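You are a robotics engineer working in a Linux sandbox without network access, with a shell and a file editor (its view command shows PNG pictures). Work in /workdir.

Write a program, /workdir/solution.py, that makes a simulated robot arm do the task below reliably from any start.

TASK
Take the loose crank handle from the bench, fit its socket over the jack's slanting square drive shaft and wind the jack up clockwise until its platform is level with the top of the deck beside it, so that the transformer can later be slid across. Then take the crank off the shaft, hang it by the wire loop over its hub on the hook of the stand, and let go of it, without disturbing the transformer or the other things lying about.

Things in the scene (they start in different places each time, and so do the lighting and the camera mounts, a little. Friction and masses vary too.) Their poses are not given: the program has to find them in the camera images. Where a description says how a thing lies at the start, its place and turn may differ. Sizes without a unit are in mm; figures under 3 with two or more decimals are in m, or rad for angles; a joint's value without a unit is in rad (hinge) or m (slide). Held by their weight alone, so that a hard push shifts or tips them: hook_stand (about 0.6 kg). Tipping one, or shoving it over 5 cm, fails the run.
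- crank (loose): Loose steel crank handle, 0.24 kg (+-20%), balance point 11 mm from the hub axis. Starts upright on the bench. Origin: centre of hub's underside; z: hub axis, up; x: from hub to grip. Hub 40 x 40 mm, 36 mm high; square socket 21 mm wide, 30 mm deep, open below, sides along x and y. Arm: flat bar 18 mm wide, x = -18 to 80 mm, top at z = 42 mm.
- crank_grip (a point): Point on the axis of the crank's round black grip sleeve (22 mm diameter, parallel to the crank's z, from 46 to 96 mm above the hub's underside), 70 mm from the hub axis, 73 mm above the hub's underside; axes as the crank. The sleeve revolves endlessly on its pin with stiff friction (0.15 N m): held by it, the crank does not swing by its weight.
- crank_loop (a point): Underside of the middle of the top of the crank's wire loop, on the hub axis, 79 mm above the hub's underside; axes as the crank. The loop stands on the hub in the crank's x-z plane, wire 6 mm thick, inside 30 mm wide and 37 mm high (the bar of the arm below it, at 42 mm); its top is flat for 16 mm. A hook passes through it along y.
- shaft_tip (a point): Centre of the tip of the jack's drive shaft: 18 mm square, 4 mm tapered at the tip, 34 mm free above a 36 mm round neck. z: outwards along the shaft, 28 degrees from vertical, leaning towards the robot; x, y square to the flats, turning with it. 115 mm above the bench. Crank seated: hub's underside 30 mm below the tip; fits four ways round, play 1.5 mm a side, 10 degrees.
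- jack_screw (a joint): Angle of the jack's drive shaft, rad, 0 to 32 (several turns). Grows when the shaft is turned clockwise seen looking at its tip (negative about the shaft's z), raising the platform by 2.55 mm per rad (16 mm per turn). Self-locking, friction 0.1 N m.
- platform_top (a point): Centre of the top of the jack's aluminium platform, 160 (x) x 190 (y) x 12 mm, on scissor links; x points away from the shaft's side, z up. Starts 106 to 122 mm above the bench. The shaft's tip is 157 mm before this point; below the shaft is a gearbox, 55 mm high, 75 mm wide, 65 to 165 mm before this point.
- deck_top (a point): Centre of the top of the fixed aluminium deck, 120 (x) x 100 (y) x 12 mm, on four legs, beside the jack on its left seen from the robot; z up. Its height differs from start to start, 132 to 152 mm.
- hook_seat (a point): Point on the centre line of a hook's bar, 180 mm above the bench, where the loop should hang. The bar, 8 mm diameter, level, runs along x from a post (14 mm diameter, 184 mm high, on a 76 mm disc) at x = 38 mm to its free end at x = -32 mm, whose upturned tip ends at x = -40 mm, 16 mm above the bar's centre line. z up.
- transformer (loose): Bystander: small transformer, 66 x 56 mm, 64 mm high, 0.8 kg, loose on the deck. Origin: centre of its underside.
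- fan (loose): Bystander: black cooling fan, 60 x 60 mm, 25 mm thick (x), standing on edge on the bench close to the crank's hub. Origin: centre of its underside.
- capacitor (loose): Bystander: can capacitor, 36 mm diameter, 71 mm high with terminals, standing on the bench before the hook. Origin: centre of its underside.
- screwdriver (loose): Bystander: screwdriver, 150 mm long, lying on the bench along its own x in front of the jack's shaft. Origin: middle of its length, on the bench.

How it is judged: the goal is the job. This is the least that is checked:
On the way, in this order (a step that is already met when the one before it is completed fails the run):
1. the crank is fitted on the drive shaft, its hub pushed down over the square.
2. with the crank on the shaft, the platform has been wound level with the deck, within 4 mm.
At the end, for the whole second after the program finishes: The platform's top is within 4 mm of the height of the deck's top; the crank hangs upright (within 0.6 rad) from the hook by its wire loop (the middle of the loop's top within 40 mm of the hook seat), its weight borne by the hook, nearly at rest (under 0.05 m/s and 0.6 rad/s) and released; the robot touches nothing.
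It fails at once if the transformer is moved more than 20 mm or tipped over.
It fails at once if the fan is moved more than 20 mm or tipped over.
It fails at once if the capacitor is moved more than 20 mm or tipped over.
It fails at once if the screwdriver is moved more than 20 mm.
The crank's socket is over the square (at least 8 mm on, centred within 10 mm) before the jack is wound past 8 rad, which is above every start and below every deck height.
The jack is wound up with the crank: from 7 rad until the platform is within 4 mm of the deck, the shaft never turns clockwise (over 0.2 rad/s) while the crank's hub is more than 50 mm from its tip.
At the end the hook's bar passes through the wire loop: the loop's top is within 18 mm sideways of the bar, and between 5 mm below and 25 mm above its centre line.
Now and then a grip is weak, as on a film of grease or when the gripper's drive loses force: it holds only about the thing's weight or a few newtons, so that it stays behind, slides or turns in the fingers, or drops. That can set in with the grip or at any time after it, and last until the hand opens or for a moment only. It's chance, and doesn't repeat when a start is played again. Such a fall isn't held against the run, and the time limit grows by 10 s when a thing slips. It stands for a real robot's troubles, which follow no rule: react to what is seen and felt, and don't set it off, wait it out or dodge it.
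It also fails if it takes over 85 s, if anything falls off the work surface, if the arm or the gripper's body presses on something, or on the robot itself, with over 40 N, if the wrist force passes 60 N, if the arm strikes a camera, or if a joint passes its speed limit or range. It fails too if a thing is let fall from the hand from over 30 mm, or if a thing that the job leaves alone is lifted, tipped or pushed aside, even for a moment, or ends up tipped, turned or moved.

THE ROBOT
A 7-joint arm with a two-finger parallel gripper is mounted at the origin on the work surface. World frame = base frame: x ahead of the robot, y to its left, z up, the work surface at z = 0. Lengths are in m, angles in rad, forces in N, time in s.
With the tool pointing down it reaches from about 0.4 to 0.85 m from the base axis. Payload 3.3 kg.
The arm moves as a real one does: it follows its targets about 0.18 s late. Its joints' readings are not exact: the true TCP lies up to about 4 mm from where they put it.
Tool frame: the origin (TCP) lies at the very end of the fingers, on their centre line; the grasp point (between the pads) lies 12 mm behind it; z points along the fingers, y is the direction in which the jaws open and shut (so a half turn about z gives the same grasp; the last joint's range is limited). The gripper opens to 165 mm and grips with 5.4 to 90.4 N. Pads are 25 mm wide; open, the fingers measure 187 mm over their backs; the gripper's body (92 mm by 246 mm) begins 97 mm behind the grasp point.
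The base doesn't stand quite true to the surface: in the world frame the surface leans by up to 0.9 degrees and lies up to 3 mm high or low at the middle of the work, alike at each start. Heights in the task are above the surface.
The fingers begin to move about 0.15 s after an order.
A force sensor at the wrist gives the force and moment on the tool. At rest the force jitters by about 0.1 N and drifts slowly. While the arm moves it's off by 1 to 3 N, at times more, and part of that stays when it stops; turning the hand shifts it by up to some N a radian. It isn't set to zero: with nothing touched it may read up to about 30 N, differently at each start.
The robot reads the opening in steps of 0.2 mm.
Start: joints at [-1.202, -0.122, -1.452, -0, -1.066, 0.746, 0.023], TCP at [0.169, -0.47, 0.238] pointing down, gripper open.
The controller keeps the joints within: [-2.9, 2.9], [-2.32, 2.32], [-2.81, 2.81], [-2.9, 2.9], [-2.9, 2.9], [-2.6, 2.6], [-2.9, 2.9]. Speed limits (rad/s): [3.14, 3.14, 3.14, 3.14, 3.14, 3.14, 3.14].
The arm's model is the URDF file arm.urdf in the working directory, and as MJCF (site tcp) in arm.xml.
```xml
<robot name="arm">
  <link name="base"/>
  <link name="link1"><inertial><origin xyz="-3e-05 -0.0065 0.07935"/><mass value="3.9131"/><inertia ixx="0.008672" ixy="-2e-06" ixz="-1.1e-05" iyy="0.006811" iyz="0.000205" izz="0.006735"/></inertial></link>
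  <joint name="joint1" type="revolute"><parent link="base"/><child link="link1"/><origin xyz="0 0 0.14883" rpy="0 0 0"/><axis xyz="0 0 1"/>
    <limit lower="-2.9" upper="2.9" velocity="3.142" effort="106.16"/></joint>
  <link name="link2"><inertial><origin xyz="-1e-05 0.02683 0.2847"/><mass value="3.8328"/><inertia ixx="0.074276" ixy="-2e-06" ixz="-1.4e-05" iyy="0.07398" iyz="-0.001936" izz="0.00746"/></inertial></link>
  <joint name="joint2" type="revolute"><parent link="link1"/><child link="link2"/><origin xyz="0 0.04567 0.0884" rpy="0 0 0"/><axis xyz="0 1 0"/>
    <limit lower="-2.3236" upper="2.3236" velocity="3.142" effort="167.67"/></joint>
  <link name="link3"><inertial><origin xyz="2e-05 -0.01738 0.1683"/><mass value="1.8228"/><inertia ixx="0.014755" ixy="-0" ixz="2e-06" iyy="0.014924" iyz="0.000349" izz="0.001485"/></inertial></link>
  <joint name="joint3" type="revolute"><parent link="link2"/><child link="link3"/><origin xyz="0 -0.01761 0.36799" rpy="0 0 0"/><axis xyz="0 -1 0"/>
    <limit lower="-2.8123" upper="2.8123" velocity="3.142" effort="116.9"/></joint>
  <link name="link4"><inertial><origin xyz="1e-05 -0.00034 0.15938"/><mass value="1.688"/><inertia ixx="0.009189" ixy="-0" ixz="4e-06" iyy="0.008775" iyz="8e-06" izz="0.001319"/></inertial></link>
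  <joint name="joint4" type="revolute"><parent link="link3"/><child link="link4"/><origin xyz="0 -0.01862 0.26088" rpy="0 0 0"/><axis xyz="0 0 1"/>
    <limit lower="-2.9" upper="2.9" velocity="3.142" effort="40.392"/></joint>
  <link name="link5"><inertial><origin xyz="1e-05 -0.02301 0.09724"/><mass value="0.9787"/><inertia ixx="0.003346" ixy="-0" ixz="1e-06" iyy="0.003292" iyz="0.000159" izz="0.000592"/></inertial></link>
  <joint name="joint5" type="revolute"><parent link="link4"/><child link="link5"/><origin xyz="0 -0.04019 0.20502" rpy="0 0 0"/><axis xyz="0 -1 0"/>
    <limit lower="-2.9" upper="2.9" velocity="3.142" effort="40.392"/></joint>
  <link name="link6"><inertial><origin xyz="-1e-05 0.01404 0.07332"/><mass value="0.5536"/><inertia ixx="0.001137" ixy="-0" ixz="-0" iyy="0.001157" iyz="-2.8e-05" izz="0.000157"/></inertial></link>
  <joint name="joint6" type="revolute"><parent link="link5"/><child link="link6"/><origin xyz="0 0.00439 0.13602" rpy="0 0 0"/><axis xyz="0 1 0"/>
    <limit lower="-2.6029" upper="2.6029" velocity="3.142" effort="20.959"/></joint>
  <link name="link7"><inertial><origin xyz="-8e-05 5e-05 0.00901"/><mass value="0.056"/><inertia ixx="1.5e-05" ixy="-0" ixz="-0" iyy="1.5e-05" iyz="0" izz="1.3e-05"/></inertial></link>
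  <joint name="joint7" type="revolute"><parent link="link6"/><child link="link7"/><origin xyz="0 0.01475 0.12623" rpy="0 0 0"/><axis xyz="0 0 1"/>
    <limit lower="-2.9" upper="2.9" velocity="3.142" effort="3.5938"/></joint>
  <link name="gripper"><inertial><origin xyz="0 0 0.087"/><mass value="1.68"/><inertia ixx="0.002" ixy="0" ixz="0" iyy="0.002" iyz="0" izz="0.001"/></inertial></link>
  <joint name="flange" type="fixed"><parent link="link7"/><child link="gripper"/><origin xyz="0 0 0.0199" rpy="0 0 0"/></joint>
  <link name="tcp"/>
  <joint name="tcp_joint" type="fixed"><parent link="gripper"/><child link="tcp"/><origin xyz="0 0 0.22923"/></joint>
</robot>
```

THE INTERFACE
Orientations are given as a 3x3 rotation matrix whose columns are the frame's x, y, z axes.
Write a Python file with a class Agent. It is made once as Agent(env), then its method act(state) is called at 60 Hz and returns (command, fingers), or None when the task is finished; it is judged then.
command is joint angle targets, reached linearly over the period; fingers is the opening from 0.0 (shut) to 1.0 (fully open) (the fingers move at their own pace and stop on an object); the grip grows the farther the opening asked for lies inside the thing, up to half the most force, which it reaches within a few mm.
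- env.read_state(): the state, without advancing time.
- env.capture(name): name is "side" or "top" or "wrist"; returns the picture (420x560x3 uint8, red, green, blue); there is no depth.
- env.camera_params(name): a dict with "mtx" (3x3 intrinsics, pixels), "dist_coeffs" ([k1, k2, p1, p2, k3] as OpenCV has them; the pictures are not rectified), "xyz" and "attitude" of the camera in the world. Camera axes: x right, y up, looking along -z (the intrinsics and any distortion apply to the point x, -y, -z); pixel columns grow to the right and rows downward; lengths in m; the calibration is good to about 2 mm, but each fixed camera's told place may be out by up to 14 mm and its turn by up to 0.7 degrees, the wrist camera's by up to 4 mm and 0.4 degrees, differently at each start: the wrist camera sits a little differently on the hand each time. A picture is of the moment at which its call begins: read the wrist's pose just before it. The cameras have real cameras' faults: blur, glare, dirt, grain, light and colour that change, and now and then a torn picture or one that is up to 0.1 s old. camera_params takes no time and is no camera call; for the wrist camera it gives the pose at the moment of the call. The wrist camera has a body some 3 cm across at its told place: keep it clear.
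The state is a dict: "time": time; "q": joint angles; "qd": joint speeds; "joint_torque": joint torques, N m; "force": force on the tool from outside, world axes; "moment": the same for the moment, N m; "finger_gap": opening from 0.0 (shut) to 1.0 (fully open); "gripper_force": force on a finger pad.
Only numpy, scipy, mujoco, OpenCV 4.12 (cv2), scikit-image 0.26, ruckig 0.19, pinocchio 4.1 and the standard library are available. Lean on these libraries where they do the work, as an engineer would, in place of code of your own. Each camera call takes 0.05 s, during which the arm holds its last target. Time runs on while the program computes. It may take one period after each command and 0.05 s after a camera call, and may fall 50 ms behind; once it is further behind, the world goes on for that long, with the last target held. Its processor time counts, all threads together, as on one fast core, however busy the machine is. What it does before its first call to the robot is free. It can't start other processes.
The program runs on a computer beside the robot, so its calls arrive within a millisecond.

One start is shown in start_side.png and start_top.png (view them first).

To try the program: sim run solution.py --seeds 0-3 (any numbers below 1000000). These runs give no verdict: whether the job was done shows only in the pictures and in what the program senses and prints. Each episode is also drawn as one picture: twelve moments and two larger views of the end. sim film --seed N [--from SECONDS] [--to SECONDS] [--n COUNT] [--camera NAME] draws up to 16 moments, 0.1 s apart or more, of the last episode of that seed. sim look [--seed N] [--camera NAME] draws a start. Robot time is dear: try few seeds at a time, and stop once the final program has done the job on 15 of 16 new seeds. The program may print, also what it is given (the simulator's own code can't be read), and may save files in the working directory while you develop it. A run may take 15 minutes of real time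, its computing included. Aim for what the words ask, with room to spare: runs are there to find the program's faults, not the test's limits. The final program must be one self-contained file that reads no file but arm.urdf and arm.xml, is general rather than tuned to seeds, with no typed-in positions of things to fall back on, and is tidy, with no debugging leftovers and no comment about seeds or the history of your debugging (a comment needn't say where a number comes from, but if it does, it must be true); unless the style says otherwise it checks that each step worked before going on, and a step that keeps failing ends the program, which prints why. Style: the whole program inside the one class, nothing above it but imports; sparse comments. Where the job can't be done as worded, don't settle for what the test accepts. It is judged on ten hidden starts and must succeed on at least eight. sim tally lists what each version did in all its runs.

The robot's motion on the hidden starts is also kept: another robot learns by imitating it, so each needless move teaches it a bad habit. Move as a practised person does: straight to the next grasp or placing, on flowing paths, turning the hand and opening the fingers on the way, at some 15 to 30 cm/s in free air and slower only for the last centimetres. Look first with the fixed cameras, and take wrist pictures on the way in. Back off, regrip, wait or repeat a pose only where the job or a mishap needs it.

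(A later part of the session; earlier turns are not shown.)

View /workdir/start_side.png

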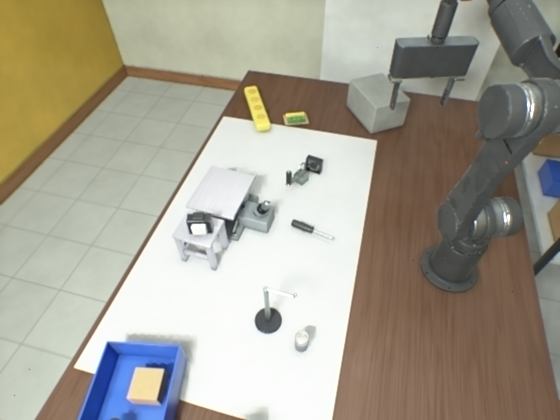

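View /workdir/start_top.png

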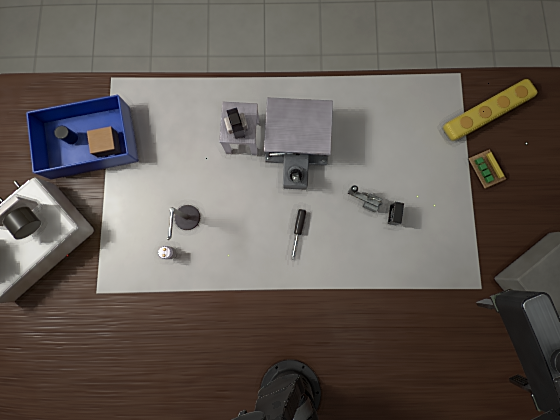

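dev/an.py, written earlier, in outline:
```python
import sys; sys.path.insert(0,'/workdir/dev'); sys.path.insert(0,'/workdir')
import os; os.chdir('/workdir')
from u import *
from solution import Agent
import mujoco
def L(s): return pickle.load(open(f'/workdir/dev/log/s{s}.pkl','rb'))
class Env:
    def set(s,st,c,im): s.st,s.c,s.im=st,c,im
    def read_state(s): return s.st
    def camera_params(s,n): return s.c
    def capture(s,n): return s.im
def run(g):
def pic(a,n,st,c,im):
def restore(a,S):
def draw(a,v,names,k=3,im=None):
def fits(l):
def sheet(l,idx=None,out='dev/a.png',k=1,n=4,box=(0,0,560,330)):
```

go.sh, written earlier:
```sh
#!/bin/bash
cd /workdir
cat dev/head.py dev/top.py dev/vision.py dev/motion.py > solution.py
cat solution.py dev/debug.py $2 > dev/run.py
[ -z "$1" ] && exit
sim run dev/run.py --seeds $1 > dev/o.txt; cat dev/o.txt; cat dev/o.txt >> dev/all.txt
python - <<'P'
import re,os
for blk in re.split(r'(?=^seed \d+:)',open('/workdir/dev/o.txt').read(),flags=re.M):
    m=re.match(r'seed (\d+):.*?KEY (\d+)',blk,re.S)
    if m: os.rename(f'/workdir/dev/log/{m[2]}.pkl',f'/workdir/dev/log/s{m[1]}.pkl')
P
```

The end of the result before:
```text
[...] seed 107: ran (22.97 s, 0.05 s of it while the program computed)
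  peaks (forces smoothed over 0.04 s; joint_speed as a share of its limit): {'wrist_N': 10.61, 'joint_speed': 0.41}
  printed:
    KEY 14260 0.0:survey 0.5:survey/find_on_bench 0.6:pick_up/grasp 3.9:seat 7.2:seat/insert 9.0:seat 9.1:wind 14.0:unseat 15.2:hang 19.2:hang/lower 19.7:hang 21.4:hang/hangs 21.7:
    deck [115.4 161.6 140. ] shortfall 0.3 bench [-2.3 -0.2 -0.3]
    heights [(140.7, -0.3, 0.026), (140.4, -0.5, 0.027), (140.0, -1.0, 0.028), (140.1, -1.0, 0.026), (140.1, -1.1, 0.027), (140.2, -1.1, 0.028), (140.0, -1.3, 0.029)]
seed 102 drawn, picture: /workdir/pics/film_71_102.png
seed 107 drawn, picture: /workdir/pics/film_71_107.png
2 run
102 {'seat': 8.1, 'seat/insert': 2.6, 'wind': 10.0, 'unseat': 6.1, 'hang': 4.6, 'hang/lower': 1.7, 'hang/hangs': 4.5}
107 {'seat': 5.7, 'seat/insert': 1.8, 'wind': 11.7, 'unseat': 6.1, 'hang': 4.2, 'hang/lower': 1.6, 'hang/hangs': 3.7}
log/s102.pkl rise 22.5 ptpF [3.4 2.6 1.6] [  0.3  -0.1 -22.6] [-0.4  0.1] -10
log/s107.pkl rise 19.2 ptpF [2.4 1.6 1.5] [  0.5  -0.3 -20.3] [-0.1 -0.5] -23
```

```bash
cd /workdir && md5sum solution.py && sim run solution.py --seeds 200-207 | tee dev/final1.txt
```

```text
e1516d6abe654f6dc89c99b7046f8807  solution.py
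seed 200: ran (22.84 s, 0.12 s of it while the program computed)
  peaks (forces smoothed over 0.04 s; joint_speed as a share of its limit): {'wrist_N': 13.65, 'joint_speed': 0.5}
seed 201: ran (24.33 s, 0.15 s of it while the program computed)
  peaks (forces smoothed over 0.04 s; joint_speed as a share of its limit): {'wrist_N': 10.42, 'joint_speed': 0.57}
seed 202: ran (22.2 s, 0.22 s of it while the program computed)
  peaks (forces smoothed over 0.04 s; joint_speed as a share of its limit): {'wrist_N': 8.48, 'joint_speed': 0.42}
seed 203: ran (22.44 s, 0.07 s of it while the program computed)
  peaks (forces smoothed over 0.04 s; joint_speed as a share of its limit): {'wrist_N': 11.91, 'joint_speed': 0.36}
seed 204: ran (39.14 s, 0.78 s of it while the program computed)
  peaks (forces smoothed over 0.04 s; joint_speed as a share of its limit): {'wrist_N': 19.19, 'joint_speed': 0.47}
  printed:
    Recovering: the crank cannot be seen in the fingers.
    Stopped: the wrist camera cannot make out the hook.
seed 205: ran (23.81 s, 0.11 s of it while the program computed)
  peaks (forces smoothed over 0.04 s; joint_speed as a share of its limit): {'wrist_N': 10.2, 'joint_speed': 0.31}
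seed 206: ran (24.82 s, 0.13 s of it while the program computed)
  peaks (forces smoothed over 0.04 s; joint_speed as a share of its limit): {'wrist_N': 9.35, 'joint_speed': 0.48}
seed 207: ran (26.29 s, 0.24 s of it while the program computed)
  peaks (forces smoothed over 0.04 s; joint_speed as a share of its limit): {'wrist_N': 11.71, 'joint_speed': 0.38}
seed 200 drawn, picture: /workdir/pics/film_79_200.png
seed 201 drawn, picture: /workdir/pics/film_79_201.png
seed 202 drawn, picture: /workdir/pics/film_79_202.png
seed 203 drawn, picture: /workdir/pics/film_79_203.png
seed 204 drawn, picture: /workdir/pics/film_79_204.png
seed 205 drawn, picture: /workdir/pics/film_79_205.png
seed 206 drawn, picture: /workdir/pics/film_79_206.png
seed 207 drawn, picture: /workdir/pics/film_79_207.png
8 run
```

```bash
cd /workdir && sim tally | tail -2; sim film --seed 204 --from 14 --to 39 --n 16 --camera wrist
```

View /workdir/pics/film_79_204.png

```text
version 14, dev/run.py: 2 runs, on seeds 102,107; peak wrist force 11 N, highest fall 0 mm, largest shift of a thing to be left alone 0 mm
version 15, solution.py as it stands: 8 runs, on seeds 200-207; peak wrist force 19 N, highest fall 0 mm, largest shift of a thing to be left alone 0 mm
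picture: /workdir/pics/part_0_204.png
```

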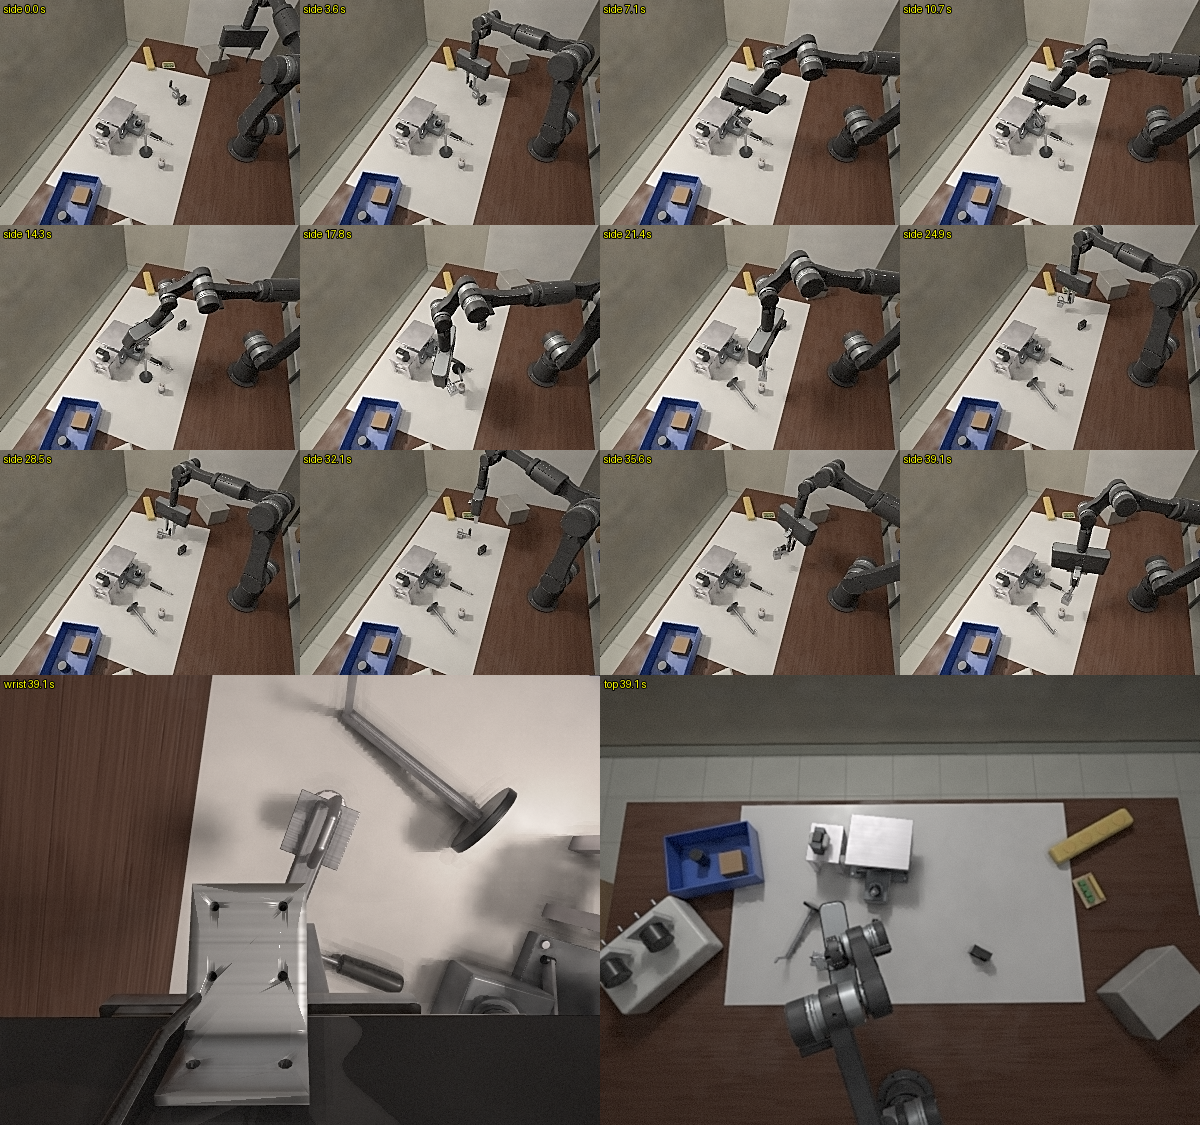

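```bash
cd /workdir && sim film --seed 204 --from 15 --to 18.5 --n 16 --camera side; cd dev; ./go.sh 204 | cut -c1-500; OPENBLAS_NUM_THREADS=1 python - <<'E'
from an import *
l=L(204); fits(l); a=Agent(Env()); t0=[t for t,n in l['notes'] if n=='hang'][0]
F=[f for f in l['fits'] if f['t']<t0+.1][-1]; restore(a,F['after']); print(a.pose('hook'),a.pose('neck')[0],a.pose('held','hand'))
for k in [k for k in l['ticks'] if t0-.3<k['time']<t0+3][::6]:
    c=a.coordinates(*a.fk(k['q'])); cc=a.coordinates(*a.fk(k['cmd'])); print('%.2f'%k['time'],c.round(3),[round(a.clearance(c,[m])*1e3) for m in('hand','palm','held')],[round(a.clearance(cc,[m])*1e3) for m in('hand','palm','held')],k['felt'].round(1))
E
```

View /workdir/pics/part_0_204.png

```text
picture: /workdir/pics/part_1_204.png
seed 204: ran (39.19 s, 0.99 s of it while the program computed)
  peaks (forces smoothed over 0.04 s; joint_speed as a share of its limit): {'wrist_N': 17.61, 'joint_speed': 0.48}
  printed:
    Recovering: the crank cannot be seen in the fingers.
    Stopped: the wrist camera cannot make out the hook.
    KEY 63382 0.0:survey 0.5:survey/find_on_bench 0.7:pick_up/grasp 3.8:seat 8.1:seat/insert 9.8:seat 9.9:wind 13.0:unseat 14.2:hang 17.3:hang/lower 18.6:hang 20.4:let_go/set_down 24.4:let_go/set_down/lower 27.2:let_go/set_down 27.7:let_go 27.9:locate 30.0:locate/find_on_bench 31.1:pick_up/grasp 33.6:hang 37.8:
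    deck [ 94.7 162.4 135.1] shortfall -0.2 bench [-0.1  3.2  5.5]
    heights [(134.3, 6.6, 0.019), (135.1, 7.0, 0.017)]
seed 204 drawn, picture: /workdir/pics/film_80_204.png
1 run
0.08 survey #0 hand 0.60 [ 184.7 -547.4  447.1] yaw -160.4 
1.33 pick_up/grasp #3 crank 0.78 [ 528.3 -321.7   73.8] yaw -37.8 
2.70 pick_up/grasp #4 crank 0.64 [ 527.7 -319.9   72.4] yaw -36.8 
4.32 seat #5 held 0.74 [ -0.1   0.3 -17.4] tilt [-0.2 -0.6] b 105.1
6.48 seat #6 held 0.71 [ -0.1   0.4 -17.5] tilt [-0.2 -0.5] b 105.0
6.52 seat #6 jack 0.66 [591.   86.5 114.4] yaw -6.1 spin 0.0 votes 0.00
6.95 seat #7 held 0.69 [ -0.2   0.4 -17.4] tilt [-0.4 -0.4] b 105.0
6.98 seat #7 jack 0.64 [591.2  89.6 114.6] yaw -1.4 spin 4.0 votes 0.27
7.85 seat #8 held 0.75 [ -0.2   0.5 -17.5] tilt [-0.2 -0.3] b 105.1
7.88 seat #8 jack 0.81 [590.5  89.8 114.7] yaw 3.1 spin 8.0 votes 0.74
9.92 seat #9 held 0.70 [ -0.2   0.4 -17.6] tilt [-0.4  0.1] b 105.2
11.78 wind #10 jack 0.65 [590.9  89.2 115.9] yaw 175.2 spin -179.0 votes 0.00
12.13 wind #11 jack 0.61 [590.6  89.5 116.1] yaw 134.4 spin 143.7 votes 0.00
14.22 unseat #13 held 0.71 [ -0.2   0.6 -17.7] tilt [ 0.  -0.3] b 107.9
15.40 hang #14 held 0.74 [ -0.3   0.7 -17.8] tilt [-0.  -0.3] b 107.6
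15.43 hang #14 stand 0.87 [476.1 212.4 182.1] yaw -9.0 
15.55 hang #15 held 0.20 [ -0.3   0.7 -17.8] tilt [-0.  -0.2] b 107.6
15.58 hang #15 held 0.74 [ -0.3   1.1 -19.7] tilt [-2.7  1.5] b 110.7
15.62 hang #15 held 0.74 [ -0.2   1.1 -19.4] tilt [-2.7  1.6] b 110.7
15.65 hang #15 stand 0.28 [476.2 212.4 182.1] yaw -9.0 
16.65 hang #16 held 0.06 [ -0.2   1.1 -19.4] tilt [-2.7  1.6] b 110.7
16.68 hang #16 stand 0.09 [476.3 212.3 182.1] yaw -9.0 
20.02 hang #17 held 0.04 [ -0.2   1.1 -19.4] tilt [-2.7  1.6] b 110.7
20.05 hang #17 held 0.17 [ -0.6   1.3 -28.4] tilt [40.7  1.6] b 106.0
20.08 hang #17 held 0.22 [ -0.6   1.3 -28.4] tilt [40.7  1.6] b 106.0
20.18 hang #18 held 0.00 [ -0.2   1.1 -19.4] tilt [-2.7  1.6] b 110.7
20.22 hang #18 held 0.10 [ -0.5   1.3 -25.4] tilt [34.7  1.6] b 107.7
20.25 hang #18 held 0.09 [ -0.5   1.3 -25.4] tilt [34.7  1.6] b 107.7
20.35 hang #19 held 0.00 [ -0.2   1.1 -19.4] tilt [-2.7  1.6] b 110.7
20.38 hang #19 held 0.09 [ -0.4   1.2 -22.4] tilt [40.7  1.6] b 106.0
20.42 hang #19 held 0.05 [ -0.4   1.2 -22.4] tilt [40.7  1.6] b 106.0
30.99 locate/find_on_bench #20 crank 0.65 [ 534.7 -338.9   71.6] yaw -177.2 
31.02 locate/find_on_bench #20 crank 0.64 [ 535.5 -337.9   71.5] yaw -177.4 
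31.06 locate/find_on_bench #20 crank 0.66 [ 535.6 -337.7   71.5] yaw -177.5 
31.16 pick_up/grasp #21 crank 0.70 [ 535.3 -337.8   71.2] yaw -177.7 
31.52 pick_up/grasp #22 crank 0.67 [ 535.3 -337.9   71.1] yaw -177.6 
31.89 pick_up/grasp #23 crank 0.75 [ 534.7 -337.    71.7] yaw -177.5 
32.49 pick_up/grasp #24 crank 0.74 [ 534.6 -338.6   72.5] yaw -177.5 
34.11 hang #25 held 0.69 [ -0.4   0.1 -17.3] tilt [ 0.  -0.5] b 20.4
36.83 hang #26 held 0.62 [ -0.4   0.3 -17.7] tilt [ 0.4 -0.1] b 20.6
36.86 hang #26 stand 0.02 [477.1 211.5 181.3] yaw -9.0 
37.19 hang #27 held 0.68 [ -0.2   0.4 -18. ] tilt [0.4 0. ] b 20.6
37.23 hang #27 stand 0.05 [477.1 211.5 181.2] yaw -9.0 
37.34 hang #28 held 0.71 [ -0.2   0.5 -18.2] tilt [0.5 0. ] b 20.7
37.38 hang #28 stand 0.02 [477.1 211.5 181.2] yaw -9.0 
37.49 hang #29 held 0.76 [ -0.2   0.6 -18.3] tilt [0.4 0. ] b 20.7
37.52 hang #29 stand 0.05 [477.1 211.4 181.2] yaw -9.0 
37.64 hang #30 held 0.75 [ -0.2   0.7 -18.5] tilt [0.3 0. ] b 20.8
37.67 hang #30 stand 0.04 [477.1 211.4 181.2] yaw -9.0 
37.79 hang #31 held 0.76 [ -0.3   0.7 -18.6] tilt [0.2 0. ] b 20.8
37.83 hang #31 stand 0.02 [477.1 211.4 181.2] yaw -9.0 
(array([0.4779605 , 0.21158118, 0.18074682]), array([[ 0.99025616,  0.13917143,  0.0049032 ],
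       [-0.1391596 ,  0.99026635, -0.00267766],
       [-0.00522813,  0.00196925,  0.99998439]])) [0.59162349 0.08746042 0.11449219] (array([-0.00020345,  0.00062237, -0.01771997]), array([[-0.30749845,  0.95154858,  0.00009562],
       [ 0.95153699,  0.3074952 , -0.00490459],
       [-0.00469636, -0.00141716, -0.99998797]]))
13.92 [ 0.608  0.146  0.179 -0.08  -0.456 -0.459] [50, 50, -2] [50, 50, 20] [ 2.3 -1.8 -1.3]
14.02 [ 0.602  0.147  0.189 -0.079 -0.455 -0.461] [50, 50, 9] [50, 50, 32] [-1.  -0.3 -0.7]
14.12 [ 0.597  0.15   0.2   -0.076 -0.456 -0.457] [50, 50, 22] [50, 50, 45] [-1.   1.8  0.5]
14.27 [ 0.589  0.151  0.215 -0.076 -0.457 -0.457] [50, 50, 38] [50, 50, 50] [-0.7  0.6  0.5]
14.37 [ 0.586  0.15   0.222 -0.076 -0.456 -0.457] [50, 50, 47] [50, 50, 50] [-0.6  0.7  1.2]
14.47 [ 0.582  0.15   0.228 -0.077 -0.454 -0.454] [50, 50, 50] [50, 50, 50] [ 0.1 -0.   0.8]
14.57 [ 0.578  0.151  0.232 -0.08  -0.446 -0.444] [50, 50, 50] [50, 50, 50] [-0.1 -0.2 -0.6]
14.67 [ 0.571  0.155  0.237 -0.083 -0.429 -0.421] [50, 50, 50] [50, 50, 48] [ 0.1 -0.8  1.1]
14.77 [ 0.559  0.166  0.24  -0.082 -0.397 -0.379] [50, 50, 50] [50, 50, 36] [ 0.1 -0.   0.2]
14.87 [ 0.543  0.179  0.242 -0.082 -0.355 -0.322] [50, 50, 47] [50, 50, 32] [-0.4 -0.8  1.3]
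14.97 [ 0.525  0.194  0.242 -0.083 -0.306 -0.255] [50, 50, 36] [44, 50, 27] [0.1 0.1 1.6]
15.07 [ 0.505  0.211  0.239 -0.085 -0.254 -0.184] [50, 50, 32] [27, 50, 10] [-1.2 -0.6 -0.9]
15.17 [ 0.484  0.228  0.234 -0.086 -0.2   -0.11 ] [43, 50, 25] [22, 50, -1] [0.  0.5 0.3]
15.27 [ 0.463  0.245  0.225 -0.087 -0.146 -0.035] [27, 50, 8] [28, 50, 2] [-1.4  2.1  2.2]
15.42 [ 0.435  0.267  0.212 -0.092 -0.072  0.063] [26, 50, 0] [44, 50, 23] [-5.6  0.2 17.4]
15.57 [ 0.415  0.283  0.196 -0.093 -0.02   0.132] [40, 50, 15] [50, 50, 32] [-4.2  2.1  3.7]
15.67 [ 0.41   0.29   0.189 -0.092 -0.004  0.158] [48, 50, 23] [50, 50, 33] [-0.1  1.  -0.3]
15.77 [ 0.406  0.292  0.185 -0.093  0.008  0.159] [50, 50, 28] [50, 50, 32] [-0.4  0.1  0.3]
15.87 [ 0.404  0.292  0.183 -0.091  0.012  0.163] [50, 50, 30] [50, 50, 27] [-0.4  0.5  2. ]
15.97 [ 0.402  0.291  0.181 -0.084  0.01   0.176] [50, 50, 32] [48, 50, 22] [-2.7  0.8  5. ]
16.07 [ 0.406  0.29   0.181 -0.07  -0.002  0.194] [50, 50, 28] [45, 50, 16] [-5.6  1.3  9.1]
16.17 [ 0.413  0.29   0.181 -0.06  -0.01   0.204] [48, 50, 22] [40, 50, 10] [-4.   1.   9.9]
16.27 [ 0.422  0.288  0.181 -0.058 -0.012  0.208] [44, 50, 17] [37, 50, 7] [-5.1  2.4  9.8]
16.37 [ 0.435  0.287  0.181 -0.055 -0.014  0.209] [41, 50, 11] [36, 50, 8] [-3.6  4.   9.3]
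16.47 [ 0.448  0.285  0.181 -0.054 -0.016  0.209] [38, 50, 7] [36, 50, 8] [-3.7  4.8  8.7]
16.57 [ 0.461  0.284  0.181 -0.052 -0.018  0.209] [38, 50, 7] [36, 50, 8] [-2.7  3.3  7.8]
16.72 [ 0.478  0.283  0.181 -0.048 -0.023  0.21 ] [39, 50, 7] [36, 50, 7] [-1.8  4.7  7.9]
16.82 [ 0.483  0.282  0.18  -0.048 -0.023  0.21 ] [39, 50, 8] [35, 50, 6] [-1.3  5.1  7.3]
16.92 [ 0.486  0.282  0.18  -0.048 -0.022  0.21 ] [39, 50, 8] [35, 50, 6] [-0.9  4.8  7.9]
17.02 [ 0.487  0.281  0.179 -0.048 -0.024  0.21 ] [39, 50, 6] [34, 50, 6] [-1.   4.8  7.9]
17.12 [ 0.489  0.282  0.176 -0.046 -0.026  0.21 ] [39, 50, 5] [33, 50, 4] [-1.6  6.1 10.4]
```

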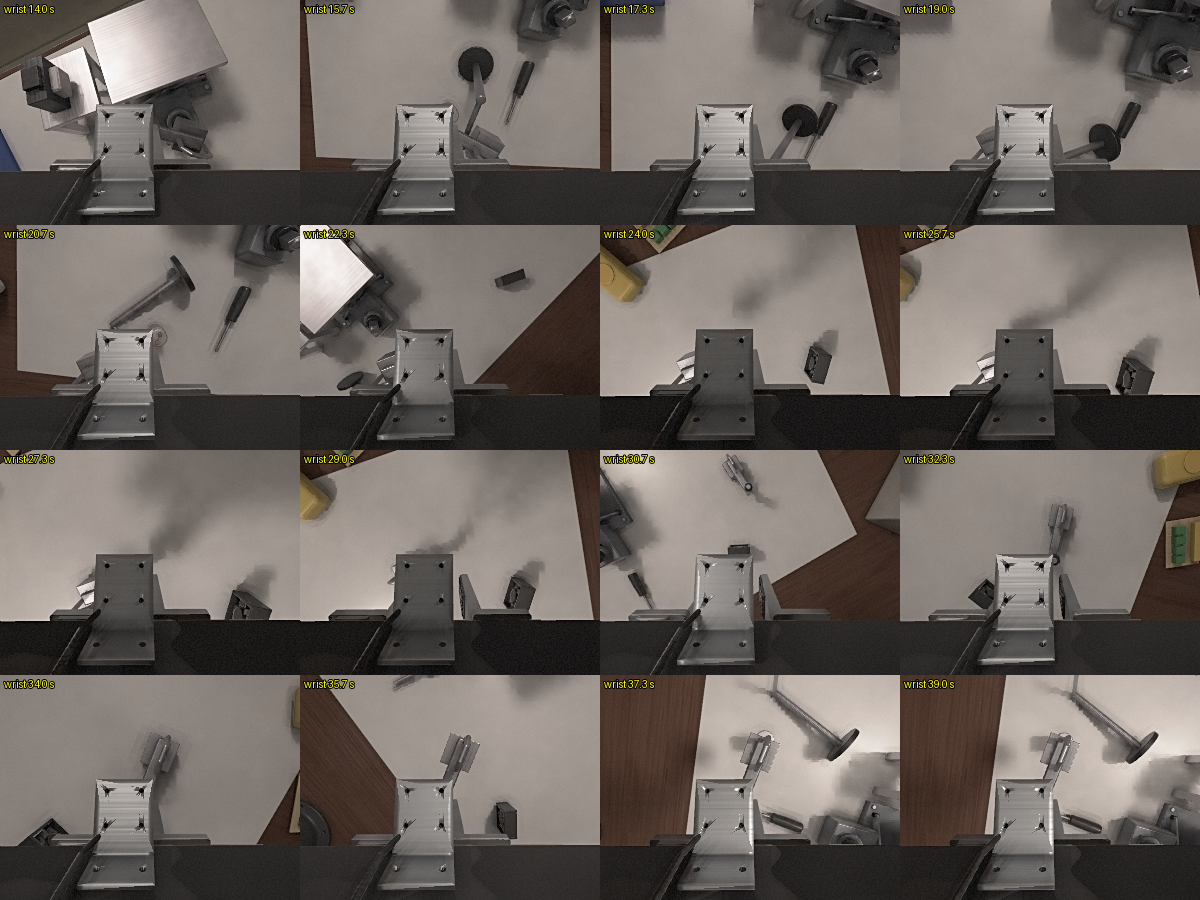

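```bash
cd /workdir/dev && cat > dry.py <<'E'
from an import *
from multiprocessing import Pool
from types import SimpleNamespace
import time,collections
P0=pickle.load(open('/workdir/dev/log5/s100.pkl','rb'))['pics'][0]
class Dry(Agent):
    def survey(s):
        r=s.r; s.env.set(*P0[1:]); s.blind=np.array([167,194]); s.lens=Agent.picture(s,'wrist'); U=r.uniform
        s.place('jack',[U(.58,.68)-.55,U(-.09,.09),0],s.yawed(U(-.21,.21))); s.place('legs',[.115+U(-.021,.021),U(.161,.173),0],np.eye(3))
        s.place('deck',[0,0,U(.132,.152)],np.eye(3)); s.place('platform',[.115,0,U(.106,.122)],np.eye(3)); side=r.choice([-1,1])
        for n in('stand','hook','crank'): s.show(n,1)
        tip=s.pose('neck')[0]; deck=s.pose('deck')[0]
        while True:
            y=side*U(.17,.36); s.place('stand',[U(.42,.565)-.55,y,0],s.yawed(U(-.36,.36))); p=s.pose('stand')[0]
            if np.linalg.norm((p-tip)[:2])>.115 and np.linalg.norm((p-deck)[:2])>.13: break
        while True:
            R=s.yawed(U(-1.4,1.4)); hub=np.array([U(.41,.56),-side*U(.18,.36),0]); g=hub-R@s.HUB
            if np.linalg.norm((g-tip)[:2])>.15 and np.linalg.norm((g-deck)[:2])>.13: break
        s.place('crank',g-[.55,0,0],R); s.home=s.pose('crank'); s.spin=U(0,1.57); s.records=[SimpleNamespace(camera='top',deck_edges=0)]*2; s.notes=collections.Counter()
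        yield
    def picture(s,c): s.move_hand_model(s.state); s.skip=3; return SimpleNamespace(camera=c,deck_edges=0)
    def fit(s,v,names,least=0):
        yield; yield
        f=s.in_view(names); s.notes['min '+names[0]]=min(s.notes.get('min '+names[0],9),round(f,2)); return .7 if f>.1 else 0.
    def check_held(s,v): yield; yield
    def read_spin(s,v):
        if s.in_view(['shaft'])>.6: s.spin_votes[0]+=.3; s.place('shaft',np.zeros(3),s.yawed(s.spin),[0]*6); s.notes['spin']+=1
    def remember(s,v): v.deck_edges=.7*len(s.visible(s.lens,['deck'])['deck']); s.records.append(v); s.notes['deck']+=round(v.deck_edges)
    def refit_heights(s):
        for _ in range(15): yield
    def height_surprise(s): return 0.
    def hangs(s,sides):
        s.notes['hangview']=round(s.in_view(['crank']),2); yield; return True
    def stack(s):
        g,out=s.script,[]
        while g is not None and hasattr(g,'gi_code'): out.append(g.gi_code.co_name); g=g.gi_yieldfrom
        return out
def one(seed,cls=Dry,trace=False):
    a=cls(Env()); a.r=np.random.default_rng(seed); a.skip=0; q=P0[1]['q'].copy(); F=[q.copy()]*4; hist=[q.copy()]*4; gap=.165; t=0; m={}; cpu=0; cmd=q; fing=1; T=[]; qlim=0; err=0; ph=None;turn=0; path=0
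    while t<60:
        force=np.zeros(3); st=a.stack()
        if 'insert' in st and a.depth()>.03: force=4*a.pose('neck')[1][:,2]
        if 'lower' in st and a.fk(q)[0][2]<a.z0-.01: force=np.array([0,0,3.])
        if 'lower' not in st: a.z0=a.fk(q)[0][2]
        if a.skip: a.skip-=1
        else:
            c=time.process_time(); out=a.act(dict(q=q,qd=q*0,force=force,finger_gap=gap/.165,gripper_force=45*(gap<.0215),time=t)); cpu=max(cpu,(time.process_time()-c)*(t>0))
            if out is None: break
            cmd,fing=out; err=max(err,np.linalg.norm(a.fk(cmd)[0]-a.target(a.clock)[:3]))
        hist=hist[1:]+[cmd]; F[0]=hist[0]
        for i in(1,2,3): F[i]=F[i]+.31*(F[i-1]-F[i])
        path+=np.linalg.norm(a.fk(q)[0]-a.fk(F[3])[0]); turn+=abs(q[6]-F[3][6])
        q=F[3]; gap=max(.021,gap+np.clip(fing*.165-gap,-.003,.003)); t+=1/60; qlim=max(qlim,np.max(np.abs(q)/a.arm.jnt_range[:,1]))
        if round(t*60)%3==0 and len(st)>1:
            ph=st[1]; S=a.snapshot(); a.scene.geom_pos[a.geoms['hand'],1]=gap/2+.0065,-gap/2-.0065; a.set_hand(*a.fk(q))
            for mv in ['hand','palm']+['held']*a.holding:
                for n in a.FIXTURES:
                    if mv=='held':
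                        if n in('shaft','neck') and (ph in('wind','unseat') or np.linalg.norm((lambda p,R:p+R@a.HUB)(*a.pose('held','neck'))[:2])<.012): continue
                        if n in('hook','stand') and ph=='hang':
                            p,R=a.pose('held','hook'); L_=p+R@(a.HUB+[0,0,.079])
                            if abs(L_[1])<.008 and L_[2]<.037: continue
                    d=min(mujoco.mj_geomDistance(a.scene,a.world,g,h,.05,None) for g in a.geoms[mv] for h in a.geoms[n])
                    k=(ph,mv,n); m[k]=min(m.get(k,9),d)
            a.restore(S)
            if trace: T.append((t,ph,a.fk(q)[0],a.coordinates(*a.fk(q))))
    return dict(seed=seed,t=t,done=a.level and not a.holding,m=m,cpu=cpu,qlim=qlim,err=err,notes=a.notes,path=path,turn=turn,T=T,a=a if trace else None)
if __name__=='__main__':
    with Pool(4) as P: R=P.map(one,range(int(sys.argv[1])))
    print('not done',[r['seed'] for r in R if not r['done']])
    for k in('t','cpu','qlim','err','path','turn'): v=np.array([r[k] for r in R]); print(k,np.percentile(v,[0,50,95,100]).round(3),v.argmax())
    for k in sorted({k for r in R for k in r['notes']}): v=np.array([r['notes'].get(k,0) for r in R]); print(k,np.percentile(v,[0,2,10,50]).round(2),v.argmin())
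    for k in sorted({k for r in R for k in r['m']}):
        v=np.array([r['m'].get(k,9) for r in R])*1e3
        if v.min()<22: i=np.argsort(v)[:6]; print(k,v[i].round(),i,'n<15:',(v<15).sum())
E
time OPENBLAS_NUM_THREADS=1 python dry.py 300
```

```text
not done []
t [17.683 21.992 24.604 25.85 ] 199
cpu [0.008 0.032 0.054 0.079] 132
qlim [0.744 0.8   0.892 0.985] 79
err [0.    0.    0.    0.002] 204
path [1.902 2.619 3.107 3.442] 199
turn [ 2.999  6.292  9.164 11.031] 117
deck [100.   112.94 170.8  258.  ] 257
hangview [0.51 0.52 0.53 0.55] 295
min crank [0.24 0.29 0.37 0.51] 282
min held [0.38 0.4  0.42 0.49] 276
min jack [0.15 0.16 0.19 0.22] 240
min stand [0.09 0.2  0.62 0.86] 108
spin [1. 2. 2. 3.] 11
('hang', 'hand', 'hook') [ 5.  8.  8.  9. 10. 12.] [ 96 262   1 189 215 199] n<15: 8
('hang', 'held', 'hook') [-6. -5. -5. -4. -4. -2.] [178 270  93  98 137 189] n<15: 6
('hang', 'held', 'stand') [16. 17. 17. 25. 31. 33.] [189  98 178 270 168  93] n<15: 0
('hang', 'palm', 'keep_out') [ 0. 50. 50. 50. 50. 50.] [285 186 280 281 282 283] n<15: 1
('pick_up', 'palm', 'deck') [16. 21. 22. 23. 27. 27.] [ 89 123  19  68 286 183] n<15: 0
('pick_up', 'palm', 'keep_out') [0. 0. 0. 0. 0. 0.] [220 206 207  94 188 173] n<15: 11
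('seat', 'hand', 'hook') [ 1. 17. 36. 41. 50. 50.] [ 67  59  22 274 280 281] n<15: 1
('seat', 'hand', 'stand') [13. 16. 29. 33. 50. 50.] [ 59  67  22 274 280 281] n<15: 1
('seat', 'held', 'hook') [ 0. 17. 34. 49. 50. 50.] [ 67  59  22 274 280 281] n<15: 1
('seat', 'held', 'jack') [0. 0. 0. 0. 0. 0.] [299 297  55  49  58 241] n<15: 33
('seat', 'held', 'platform') [0. 0. 0. 0. 0. 0.] [  0   3   5 296 295  40] n<15: 117
('seat', 'held', 'shaft') [-44.   0.   0.   0.   0.   0.] [195   0  58  61 237 236] n<15: 49
('seat', 'held', 'stand') [10. 23. 25. 39. 48. 50.] [ 59  67  22 274 168 280] n<15: 1
('seat', 'palm', 'deck') [16. 21. 22. 23. 26. 27.] [ 89 123  19  68 286 183] n<15: 0
('seat', 'palm', 'hook') [16. 17. 24. 27. 31. 35.] [ 67 225 253 258 112 168] n<15: 0
('seat', 'palm', 'keep_out') [0. 0. 0. 0. 0. 0.] [ 61 226 207  89  19  94] n<15: 10
('unseat', 'hand', 'platform') [0. 0. 0. 0. 0. 0.] [ 0  1  2  4 62 65] n<15: 52
('unseat', 'held', 'jack') [0. 0. 0. 0. 0. 0.] [296   1   2   3  42  57] n<15: 39
('unseat', 'held', 'platform') [0. 0. 0. 0. 0. 0.] [280 281 283 285 287  15] n<15: 127
('unseat', 'palm', 'hook') [-4.  0.  0.  4. 13. 21.] [ 59 138 295 197  67  86] n<15: 5
('unseat', 'palm', 'stand') [-2. 17. 25. 29. 31. 31.] [197  86 134 229  90 168] n<15: 1
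('wind', 'hand', 'hook') [ 9. 15. 17. 20. 26. 39.] [168 295  67  59 113 221] n<15: 1
('wind', 'hand', 'platform') [-46.   0.   0.   0.   0.   0.] [286  33 280  27  28   0] n<15: 183
('wind', 'hand', 'stand') [-0. 15. 15. 16. 21. 34.] [168 295  59  67 113 221] n<15: 1
('wind', 'held', 'jack') [0. 0. 0. 0. 0. 0.] [280 281 282 283 284 285] n<15: 251
('wind', 'held', 'platform') [0. 0. 0. 0. 0. 0.] [192 202 201 200 199 198] n<15: 289
('wind', 'palm', 'hook') [-20. -15. -12. -10.  -7.  -5.] [191 198 192 177 145 221] n<15: 19
('wind', 'palm', 'stand') [-4. -3.  8. 13. 13. 13.] [192 191 117 279  56  86] n<15: 6

real	2m1.068s
user	7m35.496s
sys	0m2.954s
```

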